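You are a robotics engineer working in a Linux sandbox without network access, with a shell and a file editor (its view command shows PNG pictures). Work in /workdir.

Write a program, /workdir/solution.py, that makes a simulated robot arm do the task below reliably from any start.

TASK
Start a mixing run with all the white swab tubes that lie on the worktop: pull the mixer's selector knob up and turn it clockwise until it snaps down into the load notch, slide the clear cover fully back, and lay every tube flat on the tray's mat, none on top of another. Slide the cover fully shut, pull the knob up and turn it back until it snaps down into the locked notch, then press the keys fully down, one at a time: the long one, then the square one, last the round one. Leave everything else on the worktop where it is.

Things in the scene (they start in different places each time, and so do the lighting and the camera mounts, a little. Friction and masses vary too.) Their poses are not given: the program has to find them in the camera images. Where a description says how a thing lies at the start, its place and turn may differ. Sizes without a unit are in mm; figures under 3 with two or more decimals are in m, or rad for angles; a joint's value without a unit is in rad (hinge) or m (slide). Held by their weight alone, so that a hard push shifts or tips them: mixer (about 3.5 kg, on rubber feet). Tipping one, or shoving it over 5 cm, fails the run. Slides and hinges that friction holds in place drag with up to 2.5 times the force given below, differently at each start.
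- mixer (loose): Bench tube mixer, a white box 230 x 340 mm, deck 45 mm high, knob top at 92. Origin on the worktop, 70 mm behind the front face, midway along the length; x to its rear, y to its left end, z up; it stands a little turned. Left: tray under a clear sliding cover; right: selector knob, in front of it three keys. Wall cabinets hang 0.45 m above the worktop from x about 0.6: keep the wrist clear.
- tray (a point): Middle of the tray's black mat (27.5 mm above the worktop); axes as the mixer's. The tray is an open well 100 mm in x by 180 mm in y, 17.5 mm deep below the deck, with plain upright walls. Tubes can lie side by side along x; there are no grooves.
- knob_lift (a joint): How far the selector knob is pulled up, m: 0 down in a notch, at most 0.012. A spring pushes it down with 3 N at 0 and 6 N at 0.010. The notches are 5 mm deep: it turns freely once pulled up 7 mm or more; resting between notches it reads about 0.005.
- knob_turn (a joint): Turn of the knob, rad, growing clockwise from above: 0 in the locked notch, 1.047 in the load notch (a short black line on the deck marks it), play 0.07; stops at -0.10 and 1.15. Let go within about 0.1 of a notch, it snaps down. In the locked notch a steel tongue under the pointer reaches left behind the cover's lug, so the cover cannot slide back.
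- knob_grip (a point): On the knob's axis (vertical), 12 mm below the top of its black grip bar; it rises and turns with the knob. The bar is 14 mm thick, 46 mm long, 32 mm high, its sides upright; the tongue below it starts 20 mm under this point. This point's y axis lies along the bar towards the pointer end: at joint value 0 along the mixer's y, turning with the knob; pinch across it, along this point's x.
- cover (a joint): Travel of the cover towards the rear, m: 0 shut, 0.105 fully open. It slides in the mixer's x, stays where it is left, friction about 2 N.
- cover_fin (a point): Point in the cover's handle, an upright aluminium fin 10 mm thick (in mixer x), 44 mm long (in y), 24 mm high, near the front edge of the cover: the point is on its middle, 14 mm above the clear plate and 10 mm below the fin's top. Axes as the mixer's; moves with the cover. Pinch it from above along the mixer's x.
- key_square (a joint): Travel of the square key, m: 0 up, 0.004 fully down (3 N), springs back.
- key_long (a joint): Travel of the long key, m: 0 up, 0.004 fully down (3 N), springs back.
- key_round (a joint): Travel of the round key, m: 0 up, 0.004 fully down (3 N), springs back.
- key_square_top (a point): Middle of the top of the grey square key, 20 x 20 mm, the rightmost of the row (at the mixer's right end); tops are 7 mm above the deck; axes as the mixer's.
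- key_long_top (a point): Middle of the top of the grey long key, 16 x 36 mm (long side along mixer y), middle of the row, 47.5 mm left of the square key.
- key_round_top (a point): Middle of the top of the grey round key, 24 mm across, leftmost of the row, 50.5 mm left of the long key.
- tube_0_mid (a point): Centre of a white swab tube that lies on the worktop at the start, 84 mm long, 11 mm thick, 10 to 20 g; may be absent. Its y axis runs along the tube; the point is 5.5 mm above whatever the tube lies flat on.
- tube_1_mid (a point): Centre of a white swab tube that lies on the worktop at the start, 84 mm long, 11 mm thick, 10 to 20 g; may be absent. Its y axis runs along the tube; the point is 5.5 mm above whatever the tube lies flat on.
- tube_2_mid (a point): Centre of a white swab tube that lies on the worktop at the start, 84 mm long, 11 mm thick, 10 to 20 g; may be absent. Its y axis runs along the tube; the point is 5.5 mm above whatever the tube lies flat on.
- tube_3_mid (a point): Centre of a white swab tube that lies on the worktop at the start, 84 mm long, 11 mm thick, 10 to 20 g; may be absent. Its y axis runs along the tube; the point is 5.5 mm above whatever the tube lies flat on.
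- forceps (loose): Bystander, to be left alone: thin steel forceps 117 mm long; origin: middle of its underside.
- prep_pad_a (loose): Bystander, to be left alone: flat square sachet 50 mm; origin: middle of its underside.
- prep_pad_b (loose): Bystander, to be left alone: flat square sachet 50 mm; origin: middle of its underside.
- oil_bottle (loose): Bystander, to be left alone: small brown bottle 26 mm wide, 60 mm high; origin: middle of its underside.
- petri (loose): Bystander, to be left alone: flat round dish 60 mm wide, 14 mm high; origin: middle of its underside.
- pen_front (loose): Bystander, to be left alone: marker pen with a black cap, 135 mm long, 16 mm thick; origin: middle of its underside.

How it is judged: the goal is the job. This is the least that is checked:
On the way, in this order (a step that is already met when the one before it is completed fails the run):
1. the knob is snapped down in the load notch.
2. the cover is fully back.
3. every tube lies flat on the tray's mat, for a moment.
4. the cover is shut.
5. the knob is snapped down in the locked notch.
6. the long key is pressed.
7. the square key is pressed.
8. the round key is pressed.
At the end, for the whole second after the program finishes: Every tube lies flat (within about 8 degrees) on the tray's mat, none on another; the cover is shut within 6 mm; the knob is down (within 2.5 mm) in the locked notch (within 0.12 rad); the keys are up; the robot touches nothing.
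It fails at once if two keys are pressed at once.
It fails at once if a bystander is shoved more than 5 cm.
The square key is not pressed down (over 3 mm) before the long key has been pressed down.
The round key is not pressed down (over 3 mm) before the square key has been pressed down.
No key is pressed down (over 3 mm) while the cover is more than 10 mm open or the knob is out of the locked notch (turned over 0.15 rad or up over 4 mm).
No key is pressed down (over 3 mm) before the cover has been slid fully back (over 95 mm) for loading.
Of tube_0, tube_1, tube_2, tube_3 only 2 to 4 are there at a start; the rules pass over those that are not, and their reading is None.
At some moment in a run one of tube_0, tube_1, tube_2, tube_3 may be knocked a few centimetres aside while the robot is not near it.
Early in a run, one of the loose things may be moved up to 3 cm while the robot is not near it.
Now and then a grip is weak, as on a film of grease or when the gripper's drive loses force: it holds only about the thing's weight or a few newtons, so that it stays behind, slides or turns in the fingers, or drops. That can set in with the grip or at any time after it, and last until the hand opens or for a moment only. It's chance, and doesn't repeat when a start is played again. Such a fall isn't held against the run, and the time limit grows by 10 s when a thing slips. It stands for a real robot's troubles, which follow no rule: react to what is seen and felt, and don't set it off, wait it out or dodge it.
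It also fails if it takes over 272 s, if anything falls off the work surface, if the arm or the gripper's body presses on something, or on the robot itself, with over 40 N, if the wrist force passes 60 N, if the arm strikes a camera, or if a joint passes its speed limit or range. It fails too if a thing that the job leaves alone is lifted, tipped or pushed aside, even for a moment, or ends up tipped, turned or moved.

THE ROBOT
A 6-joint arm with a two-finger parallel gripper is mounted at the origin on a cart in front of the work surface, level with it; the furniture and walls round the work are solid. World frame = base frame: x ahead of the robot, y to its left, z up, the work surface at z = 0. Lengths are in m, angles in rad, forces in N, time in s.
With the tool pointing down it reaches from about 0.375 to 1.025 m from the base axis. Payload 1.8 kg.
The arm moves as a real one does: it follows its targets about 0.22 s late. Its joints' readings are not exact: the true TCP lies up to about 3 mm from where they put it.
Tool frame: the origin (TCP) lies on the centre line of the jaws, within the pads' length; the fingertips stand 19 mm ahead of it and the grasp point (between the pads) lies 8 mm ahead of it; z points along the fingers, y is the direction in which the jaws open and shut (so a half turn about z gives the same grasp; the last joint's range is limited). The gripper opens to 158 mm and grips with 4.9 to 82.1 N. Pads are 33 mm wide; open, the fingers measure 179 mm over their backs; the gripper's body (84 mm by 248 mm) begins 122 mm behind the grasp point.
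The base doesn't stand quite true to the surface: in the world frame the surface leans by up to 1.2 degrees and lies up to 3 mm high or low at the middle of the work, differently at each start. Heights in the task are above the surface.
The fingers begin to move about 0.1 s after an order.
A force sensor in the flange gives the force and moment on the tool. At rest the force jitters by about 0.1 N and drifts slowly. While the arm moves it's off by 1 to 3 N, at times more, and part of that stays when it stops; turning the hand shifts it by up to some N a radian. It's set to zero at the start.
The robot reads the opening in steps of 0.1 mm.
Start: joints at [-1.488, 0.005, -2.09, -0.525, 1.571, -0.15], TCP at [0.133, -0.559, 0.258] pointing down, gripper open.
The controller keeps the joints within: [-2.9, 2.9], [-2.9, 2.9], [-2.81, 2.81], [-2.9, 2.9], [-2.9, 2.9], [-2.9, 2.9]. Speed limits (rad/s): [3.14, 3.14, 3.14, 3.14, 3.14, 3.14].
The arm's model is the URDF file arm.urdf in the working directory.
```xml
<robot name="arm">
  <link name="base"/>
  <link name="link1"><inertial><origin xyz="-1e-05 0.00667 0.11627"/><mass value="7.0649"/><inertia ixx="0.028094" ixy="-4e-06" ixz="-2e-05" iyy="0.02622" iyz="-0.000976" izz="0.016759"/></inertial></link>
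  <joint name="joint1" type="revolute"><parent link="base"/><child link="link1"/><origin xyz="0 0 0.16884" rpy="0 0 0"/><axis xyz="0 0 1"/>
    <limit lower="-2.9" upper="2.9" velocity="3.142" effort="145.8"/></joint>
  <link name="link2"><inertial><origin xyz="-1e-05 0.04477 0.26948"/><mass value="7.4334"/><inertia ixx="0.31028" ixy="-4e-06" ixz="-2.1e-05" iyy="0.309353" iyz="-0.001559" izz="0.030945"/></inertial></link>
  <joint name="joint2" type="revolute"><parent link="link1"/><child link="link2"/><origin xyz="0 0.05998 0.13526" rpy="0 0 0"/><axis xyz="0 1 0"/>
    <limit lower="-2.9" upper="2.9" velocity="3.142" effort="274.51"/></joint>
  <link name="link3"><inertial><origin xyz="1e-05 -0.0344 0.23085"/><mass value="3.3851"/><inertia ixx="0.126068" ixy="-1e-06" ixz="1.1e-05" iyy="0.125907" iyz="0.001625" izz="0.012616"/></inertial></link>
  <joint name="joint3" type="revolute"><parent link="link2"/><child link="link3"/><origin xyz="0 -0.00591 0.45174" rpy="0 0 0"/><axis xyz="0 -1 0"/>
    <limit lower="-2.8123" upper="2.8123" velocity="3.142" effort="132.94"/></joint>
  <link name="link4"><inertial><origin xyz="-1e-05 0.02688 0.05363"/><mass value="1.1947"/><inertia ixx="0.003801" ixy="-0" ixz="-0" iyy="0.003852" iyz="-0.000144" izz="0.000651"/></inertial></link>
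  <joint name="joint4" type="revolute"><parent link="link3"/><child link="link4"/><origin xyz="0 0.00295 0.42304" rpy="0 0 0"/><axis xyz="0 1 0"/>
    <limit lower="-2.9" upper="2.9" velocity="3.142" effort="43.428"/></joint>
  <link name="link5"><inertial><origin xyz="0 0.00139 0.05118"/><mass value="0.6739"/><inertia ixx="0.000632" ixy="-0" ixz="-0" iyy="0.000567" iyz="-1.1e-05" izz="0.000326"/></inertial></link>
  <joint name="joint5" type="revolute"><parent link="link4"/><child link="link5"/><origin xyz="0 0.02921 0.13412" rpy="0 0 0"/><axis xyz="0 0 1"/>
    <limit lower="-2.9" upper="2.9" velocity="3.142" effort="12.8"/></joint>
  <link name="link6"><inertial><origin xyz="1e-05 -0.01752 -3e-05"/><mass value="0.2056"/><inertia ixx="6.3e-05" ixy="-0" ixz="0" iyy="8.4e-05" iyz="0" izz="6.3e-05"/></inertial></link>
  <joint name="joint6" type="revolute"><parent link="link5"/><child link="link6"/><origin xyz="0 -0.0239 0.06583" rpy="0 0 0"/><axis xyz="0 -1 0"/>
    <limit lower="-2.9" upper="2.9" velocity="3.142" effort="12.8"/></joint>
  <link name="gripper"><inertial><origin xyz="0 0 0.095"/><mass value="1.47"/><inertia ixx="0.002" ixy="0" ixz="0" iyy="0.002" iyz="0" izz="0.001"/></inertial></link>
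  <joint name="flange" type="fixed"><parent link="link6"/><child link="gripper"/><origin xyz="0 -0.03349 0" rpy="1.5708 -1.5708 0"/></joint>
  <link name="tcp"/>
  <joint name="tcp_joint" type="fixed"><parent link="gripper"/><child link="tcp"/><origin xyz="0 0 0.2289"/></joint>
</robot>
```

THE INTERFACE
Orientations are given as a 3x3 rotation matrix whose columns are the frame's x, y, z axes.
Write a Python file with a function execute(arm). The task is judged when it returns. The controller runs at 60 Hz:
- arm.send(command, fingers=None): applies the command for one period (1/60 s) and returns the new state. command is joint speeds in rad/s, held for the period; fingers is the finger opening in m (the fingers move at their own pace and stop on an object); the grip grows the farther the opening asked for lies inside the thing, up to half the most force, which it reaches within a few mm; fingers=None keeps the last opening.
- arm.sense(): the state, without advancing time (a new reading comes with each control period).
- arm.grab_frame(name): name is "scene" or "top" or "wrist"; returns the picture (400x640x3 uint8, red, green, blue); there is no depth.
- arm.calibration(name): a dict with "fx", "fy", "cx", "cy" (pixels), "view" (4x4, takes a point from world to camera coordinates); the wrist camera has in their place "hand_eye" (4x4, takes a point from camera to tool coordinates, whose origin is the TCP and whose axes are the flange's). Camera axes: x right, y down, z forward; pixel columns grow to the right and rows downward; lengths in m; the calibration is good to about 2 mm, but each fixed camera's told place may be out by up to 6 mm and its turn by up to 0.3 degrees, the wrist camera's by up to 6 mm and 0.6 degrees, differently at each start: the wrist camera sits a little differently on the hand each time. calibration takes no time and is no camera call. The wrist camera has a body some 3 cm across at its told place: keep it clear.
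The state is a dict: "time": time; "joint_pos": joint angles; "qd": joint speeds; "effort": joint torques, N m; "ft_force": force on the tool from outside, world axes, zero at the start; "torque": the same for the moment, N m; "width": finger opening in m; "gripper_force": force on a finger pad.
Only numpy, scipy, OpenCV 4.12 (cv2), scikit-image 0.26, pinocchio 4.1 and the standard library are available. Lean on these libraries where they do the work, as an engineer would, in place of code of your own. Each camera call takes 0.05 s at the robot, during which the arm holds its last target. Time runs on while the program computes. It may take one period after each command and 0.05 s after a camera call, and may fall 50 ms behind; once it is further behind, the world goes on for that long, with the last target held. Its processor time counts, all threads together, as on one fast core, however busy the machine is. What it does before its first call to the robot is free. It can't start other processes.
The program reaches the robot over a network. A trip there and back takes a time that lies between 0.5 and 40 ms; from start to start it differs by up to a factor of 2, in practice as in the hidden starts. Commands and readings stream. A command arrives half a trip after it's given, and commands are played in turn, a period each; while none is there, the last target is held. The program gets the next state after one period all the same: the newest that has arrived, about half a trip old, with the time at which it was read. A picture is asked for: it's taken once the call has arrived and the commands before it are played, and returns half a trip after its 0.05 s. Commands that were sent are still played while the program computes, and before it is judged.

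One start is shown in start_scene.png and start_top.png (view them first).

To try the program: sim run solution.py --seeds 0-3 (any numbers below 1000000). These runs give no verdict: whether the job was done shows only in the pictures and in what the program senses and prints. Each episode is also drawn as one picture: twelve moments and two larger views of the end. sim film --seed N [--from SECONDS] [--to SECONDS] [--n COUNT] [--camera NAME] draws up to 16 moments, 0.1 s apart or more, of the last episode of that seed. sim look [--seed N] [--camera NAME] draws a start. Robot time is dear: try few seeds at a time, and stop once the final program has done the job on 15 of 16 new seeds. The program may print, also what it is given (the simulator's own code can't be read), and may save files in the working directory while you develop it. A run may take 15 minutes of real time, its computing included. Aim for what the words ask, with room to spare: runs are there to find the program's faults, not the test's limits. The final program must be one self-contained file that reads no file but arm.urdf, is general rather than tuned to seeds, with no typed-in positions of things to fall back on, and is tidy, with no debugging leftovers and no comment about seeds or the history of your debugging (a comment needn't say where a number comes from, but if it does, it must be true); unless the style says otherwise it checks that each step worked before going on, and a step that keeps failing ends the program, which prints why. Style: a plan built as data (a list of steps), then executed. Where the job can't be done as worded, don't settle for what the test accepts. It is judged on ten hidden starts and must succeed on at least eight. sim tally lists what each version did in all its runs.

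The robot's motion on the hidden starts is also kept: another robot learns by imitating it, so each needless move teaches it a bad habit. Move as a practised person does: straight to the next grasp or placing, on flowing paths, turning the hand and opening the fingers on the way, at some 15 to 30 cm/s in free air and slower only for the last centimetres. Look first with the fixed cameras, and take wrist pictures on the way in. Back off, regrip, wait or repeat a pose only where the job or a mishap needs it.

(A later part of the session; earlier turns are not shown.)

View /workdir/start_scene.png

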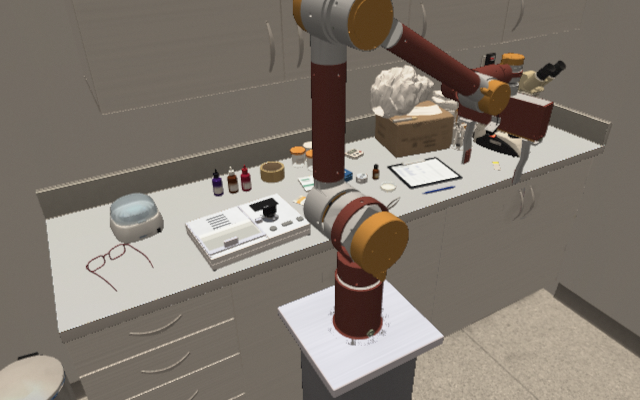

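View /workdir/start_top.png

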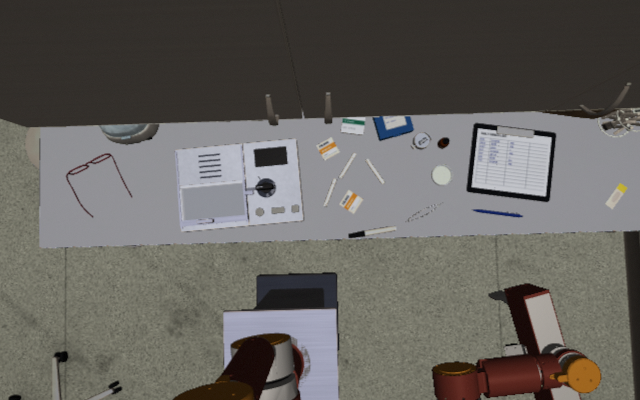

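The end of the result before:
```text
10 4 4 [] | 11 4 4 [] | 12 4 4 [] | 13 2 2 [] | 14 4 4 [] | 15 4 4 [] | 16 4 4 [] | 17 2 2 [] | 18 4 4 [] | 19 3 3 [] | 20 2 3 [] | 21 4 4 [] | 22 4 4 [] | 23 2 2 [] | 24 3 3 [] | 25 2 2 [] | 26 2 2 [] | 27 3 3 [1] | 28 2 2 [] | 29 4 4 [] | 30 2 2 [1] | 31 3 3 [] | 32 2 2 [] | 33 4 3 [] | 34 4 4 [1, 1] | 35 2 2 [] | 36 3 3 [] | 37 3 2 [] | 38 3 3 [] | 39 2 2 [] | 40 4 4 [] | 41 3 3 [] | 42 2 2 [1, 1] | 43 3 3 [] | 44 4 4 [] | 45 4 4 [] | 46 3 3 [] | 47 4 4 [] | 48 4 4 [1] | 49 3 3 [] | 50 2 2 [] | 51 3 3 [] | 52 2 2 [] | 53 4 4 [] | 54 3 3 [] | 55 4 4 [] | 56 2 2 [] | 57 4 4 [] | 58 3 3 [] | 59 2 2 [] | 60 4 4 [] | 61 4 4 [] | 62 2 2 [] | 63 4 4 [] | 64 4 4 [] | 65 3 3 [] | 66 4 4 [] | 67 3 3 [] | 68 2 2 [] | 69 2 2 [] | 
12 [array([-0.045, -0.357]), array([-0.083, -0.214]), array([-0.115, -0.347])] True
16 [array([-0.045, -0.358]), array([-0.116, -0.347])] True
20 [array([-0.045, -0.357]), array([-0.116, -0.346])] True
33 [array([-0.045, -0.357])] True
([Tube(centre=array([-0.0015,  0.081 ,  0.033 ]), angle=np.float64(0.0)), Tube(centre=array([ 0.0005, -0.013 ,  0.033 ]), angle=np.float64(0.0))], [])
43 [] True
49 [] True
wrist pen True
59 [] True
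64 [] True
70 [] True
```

```bash
cd /workdir; cat -n solution.py | sed -n 1,560p
```

```bash
cd /workdir; cat -n solution.py | sed -n 560,1200p | cut -c1-170 | head -330
```

```bash
cd /workdir; cat -n solution.py | sed -n 890,1300p; cat tv2.py; cat ed.py
```

```text
     1	"""Load the swab tubes into the bench mixer and start a run.
     2	
     3	The top camera finds the mixer and the tubes roughly; the wrist camera, calibrated on the
     4	finger pads, refines them on the way in. Unless said otherwise, places are in the mixer's
     5	frame, in metres.
     6	"""
     7	from collections import deque, namedtuple
     8	from pathlib import Path
     9	
    10	import cv2
    11	import numpy as np
    12	import pinocchio as pin
    13	from scipy import ndimage
    14	from scipy.optimize import least_squares
    15	
    16	cv2.setNumThreads(1)
    17	
    18	# ---- Robot ----
    19	URDF = next(p for p in (Path("arm.urdf"), Path("/workdir/arm.urdf")) if p.exists())
    20	START_JOINTS = np.array([-1.488, 0.005, -2.09, -0.525, 1.571, -0.15])
    21	DT = 1 / 60
    22	LAG = 0.22                 # the arm follows its targets this late
    23	TIP = 0.019                # fingertips ahead of the TCP
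    24	FAST, NEAR, SLOW, CREEP = 0.28, 0.12, 0.06, 0.008     # m/s
    25	ACCEL = 0.8                # m/s^2
    26	TURN_LEVER = 0.16          # path length that one radian of hand turn counts for
    27	MAX_JOINT_SPEED = 2.6
    28	SHUTTER_AGE = 0.05         # a picture is this much older than the state that follows it
    29	BUMP_FORCE = 28.0          # N; more than this stops a move
    30	SQUEEZE = 0.006            # how far inside a thing the fingers are sent for a firm grip
    31	GIVE = 0.0006              # m/s per N, where the hand gives way to a guide
    32	
    33	# ---- Heights of the TCP ----
    34	CABINET_Z = 0.110          # highest at which the wrist passes under the wall cabinets
    35	CABINET_X = 0.555          # world x from which on that limit holds
    36	LOW_Z = 0.105              # fingertips clear everything but the knob
    37	HIGH_Z = 0.130             # fingertips clear the knob too
    38	
    39	# ---- Mixer ----
    40	DECK_Z, MAT_Z, KEY_Z, POINTER_Z = 0.045, 0.0275, 0.052, 0.093
    41	BODY = (-0.070, 0.160, -0.170, 0.170)       # x from, x to, y from, y to
    42	WELL = (-0.050, 0.050, -0.020, 0.160)
    43	KNOB = np.array([0.030, -0.075])
    44	KNOB_GRIP_Z, KNOB_LIFT, KNOB_BAR = 0.088, 0.012, 0.014
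    45	LOCKED, LOAD = 0.0, 1.047
    46	FIN = np.array([-0.047, 0.095])
    47	FIN_GRIP_Z, FIN_THICK = 0.074, 0.010
    48	SHUT, OPEN = 0.0, 0.105
    49	KEYS = {"long": (-0.0352, -0.1025), "square": (-0.0352, -0.150), "round": (-0.0352, -0.052)}
    50	KEY_TRAVEL = 0.004
    51	ACROSS = np.pi / 2                          # hand yaw that pinches along the mixer's x
    52	
    53	# ---- Tubes ----
    54	TUBE_LENGTH, TUBE_THICK = 0.084, 0.011
    55	TIP_GAP = 0.0015           # fingertips above whatever the tube lies on
    56	ROOMY, TIGHT = 0.030, 0.016    # free space either side of a tube's axis when it is laid down
    57	TUBE_LIMITS, LOOSE_LIMITS = (0.094, 0.0145), (0.106, 0.019)     # most length and breadth in a picture
    58	WORKTOP = (0.32, 0.66, -0.62, 0.60)         # the part of it that is searched, in the world
    59	RIGHT_OF_MIXER = (-0.30, 0.22, -0.76, -0.10)
    60	ROUND_MIXER = (-0.30, 0.24, -0.76, 0.32)
    61	
    62	ATTEMPTS = 5
    63	
    64	
    65	class StepFailed(Exception):
    66	    """A step did not work out; it may be tried again."""
    67	
    68	
    69	# ======================================== Geometry ========================================
    70	
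    71	def twist(v):
    72	    """Transform made of a shift v[:3] and a rotation vector v[3:]."""
    73	    T = np.eye(4)
    74	    T[:3, :3], T[:3, 3] = pin.exp3(np.asarray(v[3:], float)), v[:3]
    75	    return T
    76	
    77	
    78	def planar(x, y, yaw, z=0.0):
    79	    return twist([x, y, z, 0, 0, yaw])
    80	
    81	
    82	def apply(T, points):
    83	    return np.asarray(points) @ T[:3, :3].T + T[:3, 3]
    84	
    85	
    86	def heading(angle):
    87	    return np.array([np.cos(angle), np.sin(angle)])
    88	
    89	
    90	def wrap_half(angle):
    91	    """The same undirected line, as an angle within a quarter turn of zero."""
    92	    return (angle + np.pi / 2) % np.pi - np.pi / 2
    93	
    94	
    95	def inside(xy, box, margin=0.0):
    96	    x, y = np.asarray(xy)[..., 0], np.asarray(xy)[..., 1]
    97	    return (x > box[0] - margin) & (x < box[1] + margin) & (y > box[2] - margin) & (y < box[3] + margin)
    98	
    99	
   100	# An outline is an array of rows (x, y, z, tangent x, y, z). Seen from the camera it runs
   101	# counter-clockwise round its shape.
   102	
   103	def polygon(corners, counts, trim=0.15):
   104	    corners, rows = np.asarray(corners, float), []
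   105	    for a, b, n in zip(corners, np.roll(corners, -1, 0), counts):
   106	        points = np.linspace(a + trim * (b - a), b - trim * (b - a), n)
   107	        rows.append(np.c_[points, np.tile((b - a) / np.linalg.norm(b - a), (n, 1))])
   108	    return np.vstack(rows)
   109	
   110	
   111	def rectangle(x, y, z, dx, dy, nx, ny, trim=0.15):
   112	    signs = ((-1, -1), (1, -1), (1, 1), (-1, 1))
   113	    return polygon([(x + i * dx / 2, y + j * dy / 2, z) for i, j in signs], (nx, ny, nx, ny), trim)
   114	
   115	
   116	def circle(x, y, z, radius, n):
   117	    c, s = heading(np.arange(n) * 2 * np.pi / n)
   118	    return np.c_[x + radius * c, y + radius * s, np.full(n, z), -s, c, np.zeros(n)]
   119	
   120	
   121	# Dark shapes on the mixer's deck: display, vents and dial, then the keys.
   122	MARKS = np.vstack([rectangle(0.115, -0.095, 0.0453, 0.050, 0.090, 10, 16),
   123	                   *(rectangle(0.1049 + 0.015 * k, 0.0751, 0.0456, 0.004, 0.060, 0, 6) for k in range(-2, 3)),
   124	                   *(rectangle(0.1049 + 0.015 * k, 0.0751, 0.0456, 0.004, 0.060, 1, 0, 0.5) for k in range(-2, 3)),
   125	                   circle(0.0299, -0.075, 0.0453, 0.027, 32)])
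   126	KEY_MARKS = np.vstack([circle(*KEYS["round"], 0.0506, 0.0117, 16),
   127	                       rectangle(*KEYS["long"], 0.0506, 0.0155, 0.0355, 3, 6, 0.25),
   128	                       rectangle(*KEYS["square"], 0.0506, 0.0195, 0.0195, 3, 3, 0.25)])
   129	
   130	
   131	def outward(outline):
   132	    return np.c_[outline[:, 4], -outline[:, 3]]
   133	
   134	
   135	def mixer_outline(eye):
   136	    """The deck's marks as seen from `eye`: a key's near side shows down to its lower edge."""
   137	    keys = KEY_MARKS.copy()
   138	    keys[np.sum((eye[:2] - keys[:, :2]) * outward(keys), axis=1) > 0, 2] = 0.0471
   139	    return np.vstack([MARKS, keys])
   140	
   141	
   142	def pad_outline(width):
   143	    """Silhouette of the two red pads of a wide open hand, in the tool frame."""
   144	    half, root, end, rows = 0.01455, -0.0256, 0.0172, []
   145	    for side in (-1, 1):
   146	        face, back = side * (width / 2 + 0.0006), side * (width / 2 + 0.0028)
   147	        pad = polygon([(-half, back, root), (half, back, root), (half, back, end),
   148	                       (half, face, end), (-half, face, end), (-half, face, root)], (14, 14, 0, 14, 14, 0))
   149	        pad[:, 3:] *= side
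   150	        rows.append(pad)
   151	    return np.vstack(rows)
   152	
   153	
   154	# ========================================= Vision =========================================
   155	
   156	class View:
   157	    """A picture, with the transform from the frame we work in to the camera."""
   158	
   159	    def __init__(self, image, calibration, to_camera, hidden=None):
   160	        self.image, self.calibration, self.to_camera = image, calibration, to_camera
   161	        self.grey = cv2.cvtColor(image.astype(np.float32), cv2.COLOR_RGB2GRAY)
   162	        self.hidden = np.zeros(image.shape[:2], np.uint8) if hidden is None else hidden
   163	        c = calibration
   164	        self.K = np.array([[c["fx"], 0, c["cx"]], [0, c["fy"], c["cy"]], [0, 0, 1]])
   165	
   166	    @property
   167	    def eye(self):
   168	        return np.linalg.inv(self.to_camera)[:3, 3]
   169	
   170	    def project(self, points, to_camera=None):
   171	        p = apply(self.to_camera if to_camera is None else to_camera, points) @ self.K.T
   172	        return p[..., :2] / p[..., 2:]
   173	
   174	    def hide(self, solid, to_camera):
   175	        """Mask out a convex solid, given by its corners."""
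   176	        cv2.fillConvexPoly(self.hidden, cv2.convexHull(np.round(self.project(solid, to_camera)).astype(np.int32)), 1)
   177	
   178	    def shows(self, pixels):
   179	        return cv2.remap(self.hidden, pixels[None].astype(np.float32), None, cv2.INTER_NEAREST, borderValue=1)[0] == 0
   180	
   181	    def sample(self, points, values):
   182	        """Values of a picture at an (n, m, 3) array of points."""
   183	        return cv2.remap(values, self.project(points).astype(np.float32), None, cv2.INTER_LINEAR,
   184	                         borderMode=cv2.BORDER_REPLICATE)
   185	
   186	    def plane(self, box, z, step):
   187	        """A level plane as a map (rows along x, columns along y): each cell's (x, y), grey and visibility."""
   188	        grid = np.array([[0, step, box[0]], [step, 0, box[2]], [0, 0, z], [0, 0, 1]])
   189	        H = self.K @ self.to_camera[:3] @ grid
   190	        size = (round((box[3] - box[2]) / step) + 1, round((box[1] - box[0]) / step) + 1)
   191	        grey = cv2.warpPerspective(self.grey, H, size, flags=cv2.INTER_LINEAR | cv2.WARP_INVERSE_MAP,
   192	                                   borderMode=cv2.BORDER_REPLICATE)
   193	        seen = cv2.warpPerspective(1 - self.hidden, H, size, flags=cv2.INTER_NEAREST | cv2.WARP_INVERSE_MAP)
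   194	        return np.moveaxis(np.indices(grey.shape), 0, -1) * step + (box[0], box[2]), grey, seen > 0
   195	
   196	    def edges(self, values, outline, to_camera, reach, least):
   197	        """Look `reach` pixels either side of an outline for the steepest outward rise of `values`.
   198	
   199	        Returns the edge pixels, their normals, and which of them rise by `least` or more.
   200	        """
   201	        at = self.project(outline[:, :3], to_camera)
   202	        along = self.project(outline[:, :3] + 1e-4 * outline[:, 3:], to_camera) - at
   203	        along /= np.linalg.norm(along, axis=1, keepdims=True)
   204	        normal = np.c_[-along[:, 1], along[:, 0]]
   205	        steps = np.arange(-reach - 1, reach + 1.01, 0.5)
   206	        line = at[:, None] + steps[:, None] * normal[:, None]
   207	        profile = sum(cv2.remap(values, (line + k * along[:, None]).astype(np.float32), None, cv2.INTER_CUBIC,
   208	                                borderMode=cv2.BORDER_REPLICATE) for k in (-1, 0, 1)) / 3
   209	        rise = profile[:, 2:] - profile[:, :-2]
   210	        best = rise[:, 1:-1].argmax(axis=1) + 1
   211	        before, peak, after = (rise[np.arange(len(at)), best + k] for k in (-1, 0, 1))
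   212	        offset = steps[best + 1] + 0.25 * (before - after) / np.minimum(before - 2 * peak + after, -1e-6)
   213	        found = at + np.clip(offset, -reach - 1, reach + 1)[:, None] * normal
   214	        return found, normal, (peak >= least) & (peak > before) & (peak > after) & self.shows(found)
   215	
   216	    def fit(self, values, outline, pose_of, covariance, reaches, least):
   217	        """Fit the parameters x of pose_of(x), an outline-to-camera transform, to the picture.
   218	
   219	        The prior is zero with the given covariance. Returns x, its new covariance and the
   220	        number of outline points that agree.
   221	        """
   222	        x = np.zeros(len(covariance))
   223	        whiten = np.linalg.inv(np.linalg.cholesky(covariance))
   224	        for reach in reaches:
   225	            found, normal, good = self.edges(values, outline, pose_of(x), reach, least)
   226	            points, found, normal, pixel = outline[good, :3], found[good], normal[good], reach / 4
   227	
   228	            def residuals(x):
   229	                miss = np.sum((self.project(points, pose_of(x)) - found) * normal, axis=1)
   230	                return np.r_[miss / pixel, whiten @ x / 2]
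   231	
   232	            result = least_squares(residuals, x, loss="cauchy", x_scale=1e-3, xtol=1e-2, ftol=1e-3, max_nfev=6)
   233	            x = result.x
   234	        agree = int(np.sum(np.abs(result.fun[:len(points)]) * pixel < 0.7))
   235	        return x, np.linalg.inv(result.jac.T @ result.jac + 0.75 * whiten.T @ whiten), agree
   236	
   237	
   238	def search_mixer(view, box, yaws, step):
   239	    """Template search for the deck's marks. Returns the mixer's pose in the view's frame."""
   240	    marks = np.vstack([MARKS, KEY_MARKS])
   241	    area = (box[0] + BODY[0] - 0.06, box[1] + BODY[1] + 0.06, box[2] + BODY[2] - 0.04, box[3] + BODY[3] + 0.04)
   242	    _, grey, seen = view.plane(area, DECK_Z, step)
   243	    grey = np.log(cv2.GaussianBlur(grey, (0, 0), 0.7) + 10)
   244	    slopes = [np.clip(cv2.Sobel(grey, cv2.CV_32F, *d), -1, 1) * seen for d in ((0, 1), (1, 0))]
   245	    slopes = cv2.GaussianBlur(cv2.merge(slopes), (0, 0), 0.7)
   246	    corner = np.array([BODY[0] - 0.06, BODY[2] - 0.04])
   247	    shape = (round((BODY[1] - BODY[0] + 0.12) / step), round((BODY[3] - BODY[2] + 0.08) / step), 2)
   248	    best = (-np.inf, None)
   249	    for yaw in yaws:
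   250	        turn = planar(0, 0, yaw)[:2, :2]
   251	        cells = np.round((marks[:, :2] @ turn.T - corner) / step).astype(int)
   252	        template = np.zeros(shape, np.float32)
   253	        np.add.at(template, tuple(cells.T), outward(marks) @ turn.T)
   254	        _, score, _, (column, row) = cv2.minMaxLoc(cv2.matchTemplate(slopes, template, cv2.TM_CCORR))
   255	        if score > best[0]:
   256	            best = (score, planar(box[0] + row * step, box[2] + column * step, yaw))
   257	    return best[1]
   258	
   259	
   260	class Sight:
   261	    """The cameras, and a running joint estimate of the wrist camera's mount and the mixer's pose."""
   262	
   263	    MOUNT_SIGMA = [0.0003, 0.0003, 0.0004, 0.005, 0.005, 0.002]   # about the TCP, once the pads are seen
   264	    ARM_SIGMA = [0.001, 0.001, 0.0004, 0.001, 0.001, 0.002]     # the arm's error between two pictures
   265	
   266	    def __init__(self, robot):
   267	        self.robot, self.arm = robot, robot.arm
   268	        self.top_calibration = self.arm.calibration("top")
   269	        self.top_pose = np.array(self.top_calibration["view"], float)
   270	        self.wrist_calibration = self.arm.calibration("wrist")
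   271	        self.mount = np.array(self.wrist_calibration["hand_eye"], float)
   272	        self.mixer = np.eye(4)
   273	        self.covariance = np.diag(np.square(self.MOUNT_SIGMA + [0.01, 0.01, 0.005, 0.015, 0.015, 0.03]))
   274	
   275	    def top(self):
   276	        return View(self.arm.grab_frame("top"), self.top_calibration, self.top_pose @ self.mixer)
   277	
   278	    def wrist(self):
   279	        """A wrist picture in the mixer's frame, the hand masked out. It remembers the tool's pose."""
   280	        image, tool = self.robot.wrist_picture()
< truncated lines 281-313 >
...13	        return planar(*x)
   314	
   315	    def align_top(self, view):
   316	        """Correct the top camera's told place by the mixer, which the wrist camera has measured."""
   317	        try:
   318	            error = apply(self.refit_top(view, (6, 3, 2)), np.r_[KNOB, 0])[:2] - KNOB
   319	        except StepFailed:
   320	            return
   321	        DEBUG("top error", error)
   322	        view.to_camera = view.to_camera @ planar(*error, 0)
   323	        self.top_pose = view.to_camera @ np.linalg.inv(self.mixer)
   324	
   325	    def find_mixer(self):
   326	        """Search the whole worktop with the top camera. Returns the view, in the mixer's frame."""
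   327	        self.mixer = np.eye(4)
   328	        view = self.top()
   329	        self.mixer = search_mixer(view, (0.36, 0.66, -0.25, 0.50), np.arange(-0.45, 0.46, 0.05), 0.004)
   330	        view.to_camera = view.to_camera @ self.mixer
   331	        self.shift(view, search_mixer(view, (-0.016, 0.016, -0.016, 0.016), np.arange(-0.12, 0.13, 0.02), 0.002))
   332	        self.shift(view, self.refit_top(view, (2, 2)))
   333	        return view
   334	
   335	    def shift(self, view, change):
   336	        self.mixer, view.to_camera = self.mixer @ change, view.to_camera @ change
   337	
   338	    def track_mixer(self, search=False):
   339	        """Take a wrist picture and update the estimate with it. Returns the view.
   340	
   341	        If the mixer is not where it is thought to be, it is searched for round about.
   342	        """
   343	        view = self.wrist()
   344	        if search or not self.update(view, 0.6):
   345	            self.shift(view, search_mixer(view, (-0.06, 0.06, -0.06, 0.06), np.arange(-0.12, 0.13, 0.04), 0.004))
   346	            self.covariance[6:, 6:] += np.diag(np.square([0.004, 0.004, 0, 0, 0, 0.02]))
   347	            if not self.update(view, 0.4):
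   348	                raise StepFailed("the wrist camera does not see the mixer")
   349	        return view
   350	
   351	    def update(self, view, share):
   352	        """Take a view into the estimate if at least `share` of the marks in sight agree."""
   353	        def pose_of(x):
   354	            return np.linalg.inv(view.tool @ twist(x[:6]) @ self.mount) @ self.mixer @ twist(x[6:])
   355	
   356	        outline = mixer_outline(view.eye)
   357	        outline = outline[view.shows(view.project(outline[:, :3]))]
   358	        if len(outline) < 40:
   359	            return False
   360	        prior = self.covariance + np.diag(np.square([0] * 6 + self.ARM_SIGMA))
   361	        x, covariance, agree = view.fit(view.grey, outline, pose_of, prior, (6, 2), 3.0)
   362	        DEBUG("study", agree, len(outline), (x * 1000).round(1))
   363	        if agree < share * len(outline):
   364	            return False
   365	        view.to_camera = pose_of(x)
   366	        self.mount, self.mixer, self.covariance = twist(x[:6]) @ self.mount, self.mixer @ twist(x[6:]), covariance
   367	        return True
   368	
   369	
   370	def read_knob(view):
   371	    """The knob's turn and lift, from the white pointer line on its bar."""
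   372	    def knob_pose(turn, lift):
   373	        return planar(*KNOB, -turn, POINTER_Z + lift)
   374	
   375	    turns = np.arange(-0.2, 1.3, 0.03)
   376	    spine = np.linspace((0, 0.005, 0), (0, 0.019, 0), 8)
   377	    light = [view.sample(np.array([apply(knob_pose(t, 0.002), spine + (dx, 0, 0)) for t in turns]), view.grey).mean(axis=1)
   378	             for dx in (-0.004, 0, 0.004)]
   379	    guess = turns[np.argmax(light[1] - np.maximum(light[0], light[2]))]
   380	    line = np.vstack([rectangle(0, 0.012, 0, 0.0025, 0.018, 0, 10), rectangle(0, 0.012, 0, 0.0025, 0.018, 3, 0, 0.45)])
   381	    x, _, agree = view.fit(-view.grey, line, lambda x: view.to_camera @ knob_pose(guess + x[0], x[1]),
   382	                           np.diag(np.square([0.2, 0.01])), (4, 2), 4.0)
   383	    if agree < 14:
   384	        raise StepFailed("the knob's pointer cannot be seen")
   385	    return guess + x[0], x[1]
   386	
   387	
   388	Tube = namedtuple("Tube", "centre angle")      # centre (x, y, z) and direction of its axis
   389	Grasp = namedtuple("Grasp", "offset opening room")
   390	
   391	
   392	def dots(offsets, step):
   393	    """A small mask with a dot at each (x, y) offset."""
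   394	    cells = np.round(np.asarray(offsets) / step).astype(int)
   395	    radius = np.abs(cells).max()
   396	    mask = np.zeros((2 * radius + 1,) * 2, np.uint8)
   397	    mask[tuple((cells + radius).T)] = 1
   398	    return mask
   399	
   400	
   401	def find_tubes(view, box, floor, largest=TUBE_LIMITS):
   402	    """Tubes lying on the worktop or the deck: bars of a tube's size, brighter than both their sides."""
   403	    step, z = 0.002, floor + TUBE_THICK / 2
   404	    cells, grey, seen = view.plane(box, z, step)
   405	    if floor == 0:
   406	        at_deck = cells + (view.eye[:2] - cells) * (DECK_Z + 0.003 - z) / (view.eye[2] - z)
   407	        seen &= ~inside(cells, BODY, 0.002) & ~inside(at_deck, BODY, 0.002)
   408	    grey = cv2.GaussianBlur(np.log(grey + 10), (0, 0), 0.7)
   409	    angles, scores = np.arange(24) * np.pi / 24, []
   410	    for angle in angles:
   411	        along, across = heading(angle), heading(angle + np.pi / 2)
   412	        stroke = dots(np.outer(np.linspace(-0.008, 0.008, 9), along), step).astype(np.float32)
   413	        smooth = cv2.filter2D(grey, -1, stroke / stroke.sum())
   414	        ridge = (smooth - cv2.dilate(smooth, dots(np.outer((-0.0095, 0.0095), across), step))) * seen
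   415	        scores.append(cv2.erode(ridge, dots(np.outer((-0.03, -0.01, 0.01, 0.03), along), step),
   416	                                borderType=cv2.BORDER_CONSTANT, borderValue=0))
   417	    scores = np.array(scores)
   418	    score, tubes = scores.max(axis=0), []
   419	    for _ in range(24):
   420	        _, peak, _, (column, row) = cv2.minMaxLoc(score)
   421	        if peak < 0.02:
   422	            break
   423	        angle = angles[scores[:, row, column].argmax()]
   424	        reach = np.round(heading(angle)[::-1] * 0.03 / step).astype(int)
   425	        cv2.line(score, (column, row) - reach, (column, row) + reach, 0, 7)
   426	        tube = measure_tube(view, Tube(np.r_[cells[row, column], z], angle), largest)
   427	        if tube and all(np.linalg.norm(tube.centre - other.centre) > 0.008 for other in tubes):
   428	            tubes.append(tube)
   429	    return tubes
   430	
   431	
   432	def changes(view, earlier):
   433	    """A view in which only what is in none of the earlier pictures of that fixed camera stands out, bright."""
   434	    now = view.image.astype(np.float32) + 1
   435	    differences = [np.linalg.norm(now - (image + 1.0) * np.median((now / (image + 1.0))[::8, ::8]), axis=2)
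   436	                   for image in earlier]
   437	    novel = 100 + np.clip(np.min(differences, axis=0), 4, 24)
   438	    return View(np.dstack([novel] * 3).astype(np.uint8), view.calibration, view.to_camera)
   439	
   440	
   441	def strip(tube, along, across):
   442	    """A grid of points round a tube, by distances along and across its axis."""
   443	    u, v = np.meshgrid(along, across, indexing="ij")
   444	    return apply(planar(*tube.centre[:2], tube.angle, tube.centre[2]), np.stack([u, v, 0 * u], axis=-1))
   445	
   446	
   447	def extent(profile, places, level):
   448	    """Ends of the stretch round the middle in which a profile passes `level`; short dips are bridged."""
   449	    step = places[1] - places[0]
   450	    labels, _ = ndimage.label(ndimage.binary_closing(profile > level, np.ones(round(0.003 / step) | 1)))
   451	    label = labels[len(labels) // 2]
   452	    return places[np.flatnonzero(labels == label)[[0, -1]]] + (-step / 2, step / 2) if label else np.zeros(2)
   453	
   454	
   455	def measure_tube(view, tube, largest):
   456	    """Refine a rough tube by its outline against the floor; None if it is not like a tube."""
   457	    u, v = np.arange(-70, 71) * 0.001, np.arange(-28, 29) * 0.0005
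   458	    body, core = np.abs(u) < 0.03, np.abs(v) < 0.0046
   459	    patch = view.sample(strip(tube, u[body], v), view.image).astype(np.float32)
   460	    flanks = patch[::2, np.abs(v) > 0.009].reshape(-1, 3)
   461	    floor = np.median(flanks, axis=0)
   462	    if np.median(np.linalg.norm(flanks - floor, axis=1)) > 0.03 * (np.linalg.norm(floor) + 50):
   463	        return None
   464	    light = np.maximum(cv2.blur(patch - floor, (1, 5)).sum(axis=2), 1e-3) ** 2 * (np.abs(v) < 0.008)
   465	    crest = np.c_[u[body], light @ v / light.sum(axis=1)] * 1000
   466	    du, dv, u0, v0 = cv2.fitLine(crest.astype(np.float32), cv2.DIST_L1, 0, 0.01, 0.001).ravel()
   467	    tube = Tube(strip(tube, [u0 / 1000], [v0 / 1000])[0, 0], tube.angle + np.arctan(dv / du))
   468	
   469	    patch = view.sample(strip(tube, u, v), view.image).astype(np.float32)
   470	    section = np.linalg.norm(np.median(patch[body], axis=0) - floor, axis=1)
   471	    sides = extent(section, v, 0.3 * section[core].max())
   472	    differs = np.linalg.norm(cv2.blur(patch, (3, 1)) - floor, axis=2)
   473	    spine = differs[:, core].mean(axis=1)
   474	    ends = extent(spine, u, 0.35 * np.median(spine[body]))
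   475	    if np.ptp(ends) > TUBE_LIMITS[0]:
   476	        # An end may touch something broad, which shows on both flanks as well.
   477	        spine -= np.minimum(differs[:, v < -0.01].mean(axis=1), differs[:, v > 0.01].mean(axis=1))
   478	        ends = extent(spine, u, 0.35 * np.median(spine[body]))
   479	    DEBUG("bar", tube.centre.round(3), round(np.ptp(ends) * 1000, 1), round(np.ptp(sides) * 1000, 1), 0)
   480	    if not (0.072 < np.ptp(ends) < largest[0] and 0.005 < np.ptp(sides) < largest[1]):
   481	        return None
   482	    tube = Tube(strip(tube, [ends.mean()], [sides.mean()])[0, 0], wrap_half(tube.angle))
   483	    return None if is_pen(view, tube) else tube
   484	
   485	
   486	def is_pen(view, tube):
   487	    """Whether a white bar runs on as a long black cap."""
   488	    u = np.arange(-0.1, 0.1, 0.002)
   489	    points = strip(tube, u, (-0.002, 0, 0.002))
   490	    grey = view.sample(points, view.grey).mean(axis=1)
   491	    black = (grey < 0.55 * np.median(grey[np.abs(u) < 0.025])) & (view.sample(points, view.hidden).max(axis=1) == 0)
   492	    caps = ndimage.binary_opening(black, np.ones(17))
   493	    return caps[np.abs(u) < 0.056].any() or black[np.abs(u) < 0.034].sum() > 3
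   494	
   495	
   496	def stands_out(view, tube):
   497	    """Whether a tube's place on the worktop is brighter than its sides all along."""
   498	    grey = view.sample(strip(tube, np.linspace(-0.03, 0.03, 13), (-0.011, -0.002, 0, 0.002, 0.011)), view.grey)
   499	    return np.mean(grey[:, 1:4].max(axis=1) > 1.05 * np.median(grey[:, [0, 4]])) > 0.75
   500	
   501	
   502	def tube_level(view):
   503	    """A grey level between the tray's black mat and white things."""
   504	    _, mat, mat_seen = view.plane(WELL, MAT_Z, 0.005)
   505	    _, deck, deck_seen = view.plane((-0.02, 0.09, -0.045, -0.030), DECK_Z, 0.005)
   506	    return 0.6 * np.percentile(mat[mat_seen], 30) + 0.4 * np.percentile(deck[deck_seen], 70)
   507	
   508	
   509	def survey_tray(view):
   510	    """The tubes in a clear view of the tray: those that lie flat on the mat, and those that do not."""
   511	    z, step = MAT_Z + TUBE_THICK / 2, 0.001
   512	    cells, grey, seen = view.plane(np.add(WELL, (0.001, -0.002, 0.003, -0.003)), z, step)
   513	    bright = ndimage.binary_opening(ndimage.binary_fill_holes((grey > tube_level(view)) & seen), np.ones((3, 3)))
   514	    labels, count = ndimage.label(bright)
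   515	    flat, astray = [], []
   516	    for label in range(1, count + 1):
   517	        points = cells[labels == label]
   518	        if len(points) < 120:
   519	            continue
   520	        centre, size, angle = cv2.minAreaRect((points * 1000).astype(np.float32))
   521	        centre, angle = np.array(centre) / 1000, np.radians(angle + 90 * (size[1] > size[0]))
   522	        length, breadth = max(size) / 1000, min(size) / 1000
   523	        abreast = max(1, round(breadth / TUBE_THICK))
   524	        DEBUG("blob", centre.round(3), round(angle, 2), length, breadth, len(points))
   525	        if length > 0.078 and len(points) * step ** 2 > 0.7 * length * breadth:
   526	            flat += [Tube(np.r_[centre + heading(angle + np.pi / 2) * (k - (abreast - 1) / 2) * TUBE_THICK, z],
   527	                          wrap_half(angle)) for k in range(abreast)]
   528	        elif abreast == 1:
   529	            # It leans on the rim: its middle is half a length from the end that is down on the mat.
   530	            ends = centre + np.outer((-1, 1), heading(angle)) * length / 2
   531	            room = [min(x - WELL[0], WELL[1] - x, y - WELL[2], WELL[3] - y) for x, y in ends]
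   532	            low, high = ends[np.argsort(room)[::-1]]
   533	            middle = low + (high - low) / length * (TUBE_LENGTH / 2 - 0.002)
   534	            astray.append(Tube(np.r_[middle, z + (DECK_Z - MAT_Z) * TUBE_LENGTH / 2 / max(length, 0.04)], wrap_half(angle)))
   535	        else:
   536	            # Tubes lie across each other: take the longest straight run in the heap.
   537	            lines = cv2.HoughLinesP((labels == label).astype(np.uint8), 2, np.pi / 90, 40, minLineLength=50)
   538	            if lines is not None:
   539	                a, b = cells[lines[0, 0, 1::2], lines[0, 0, ::2]]
   540	                astray.append(Tube(np.r_[(a + b) / 2, z + TUBE_THICK / 2], wrap_half(np.arctan2(*(b - a)[::-1]))))
   541	    return flat, astray
   542	
   543	
   544	def tubes_in_row(view):
   545	    """The tubes that lie along x in the tray, seen by their rear halves, which the fingers leave in sight."""
   546	    z = MAT_Z + TUBE_THICK / 2
   547	    cells, grey, seen = view.plane((0.018, 0.034, WELL[2] + 0.003, WELL[3] - 0.003), z, 0.001)
   548	    white = 2 * ((grey > tube_level(view)) & seen).sum(axis=0) > np.maximum(seen.sum(axis=0), 3)
   549	    runs = [cells[0, run, 1] for run, in ndimage.find_objects(ndimage.label(white)[0])]
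   550	    return [Tube(np.array([0, part.mean(), z]), 0.0) for run in runs if len(run) >= 4
   551	            for part in np.array_split(run, max(1, round(len(run) / 11)))]
   552	
   553	
   554	def worktop_obstacles(view, tube):
   555	    """Points round a tube on the worktop at which a picture shows something else."""
   556	    points = strip(tube, np.arange(-40, 41) * 0.0015, np.arange(-30, 31) * 0.0015)
   557	    patch = cv2.blur(view.sample(points, view.image).astype(np.float32), (2, 2))
   558	    open_floor = ~inside(points, BODY)
   559	    floor = np.median(patch[open_floor], axis=0)
   560	    taken = np.linalg.norm(patch - floor, axis=2) > 0.07 * np.linalg.norm(floor)
```

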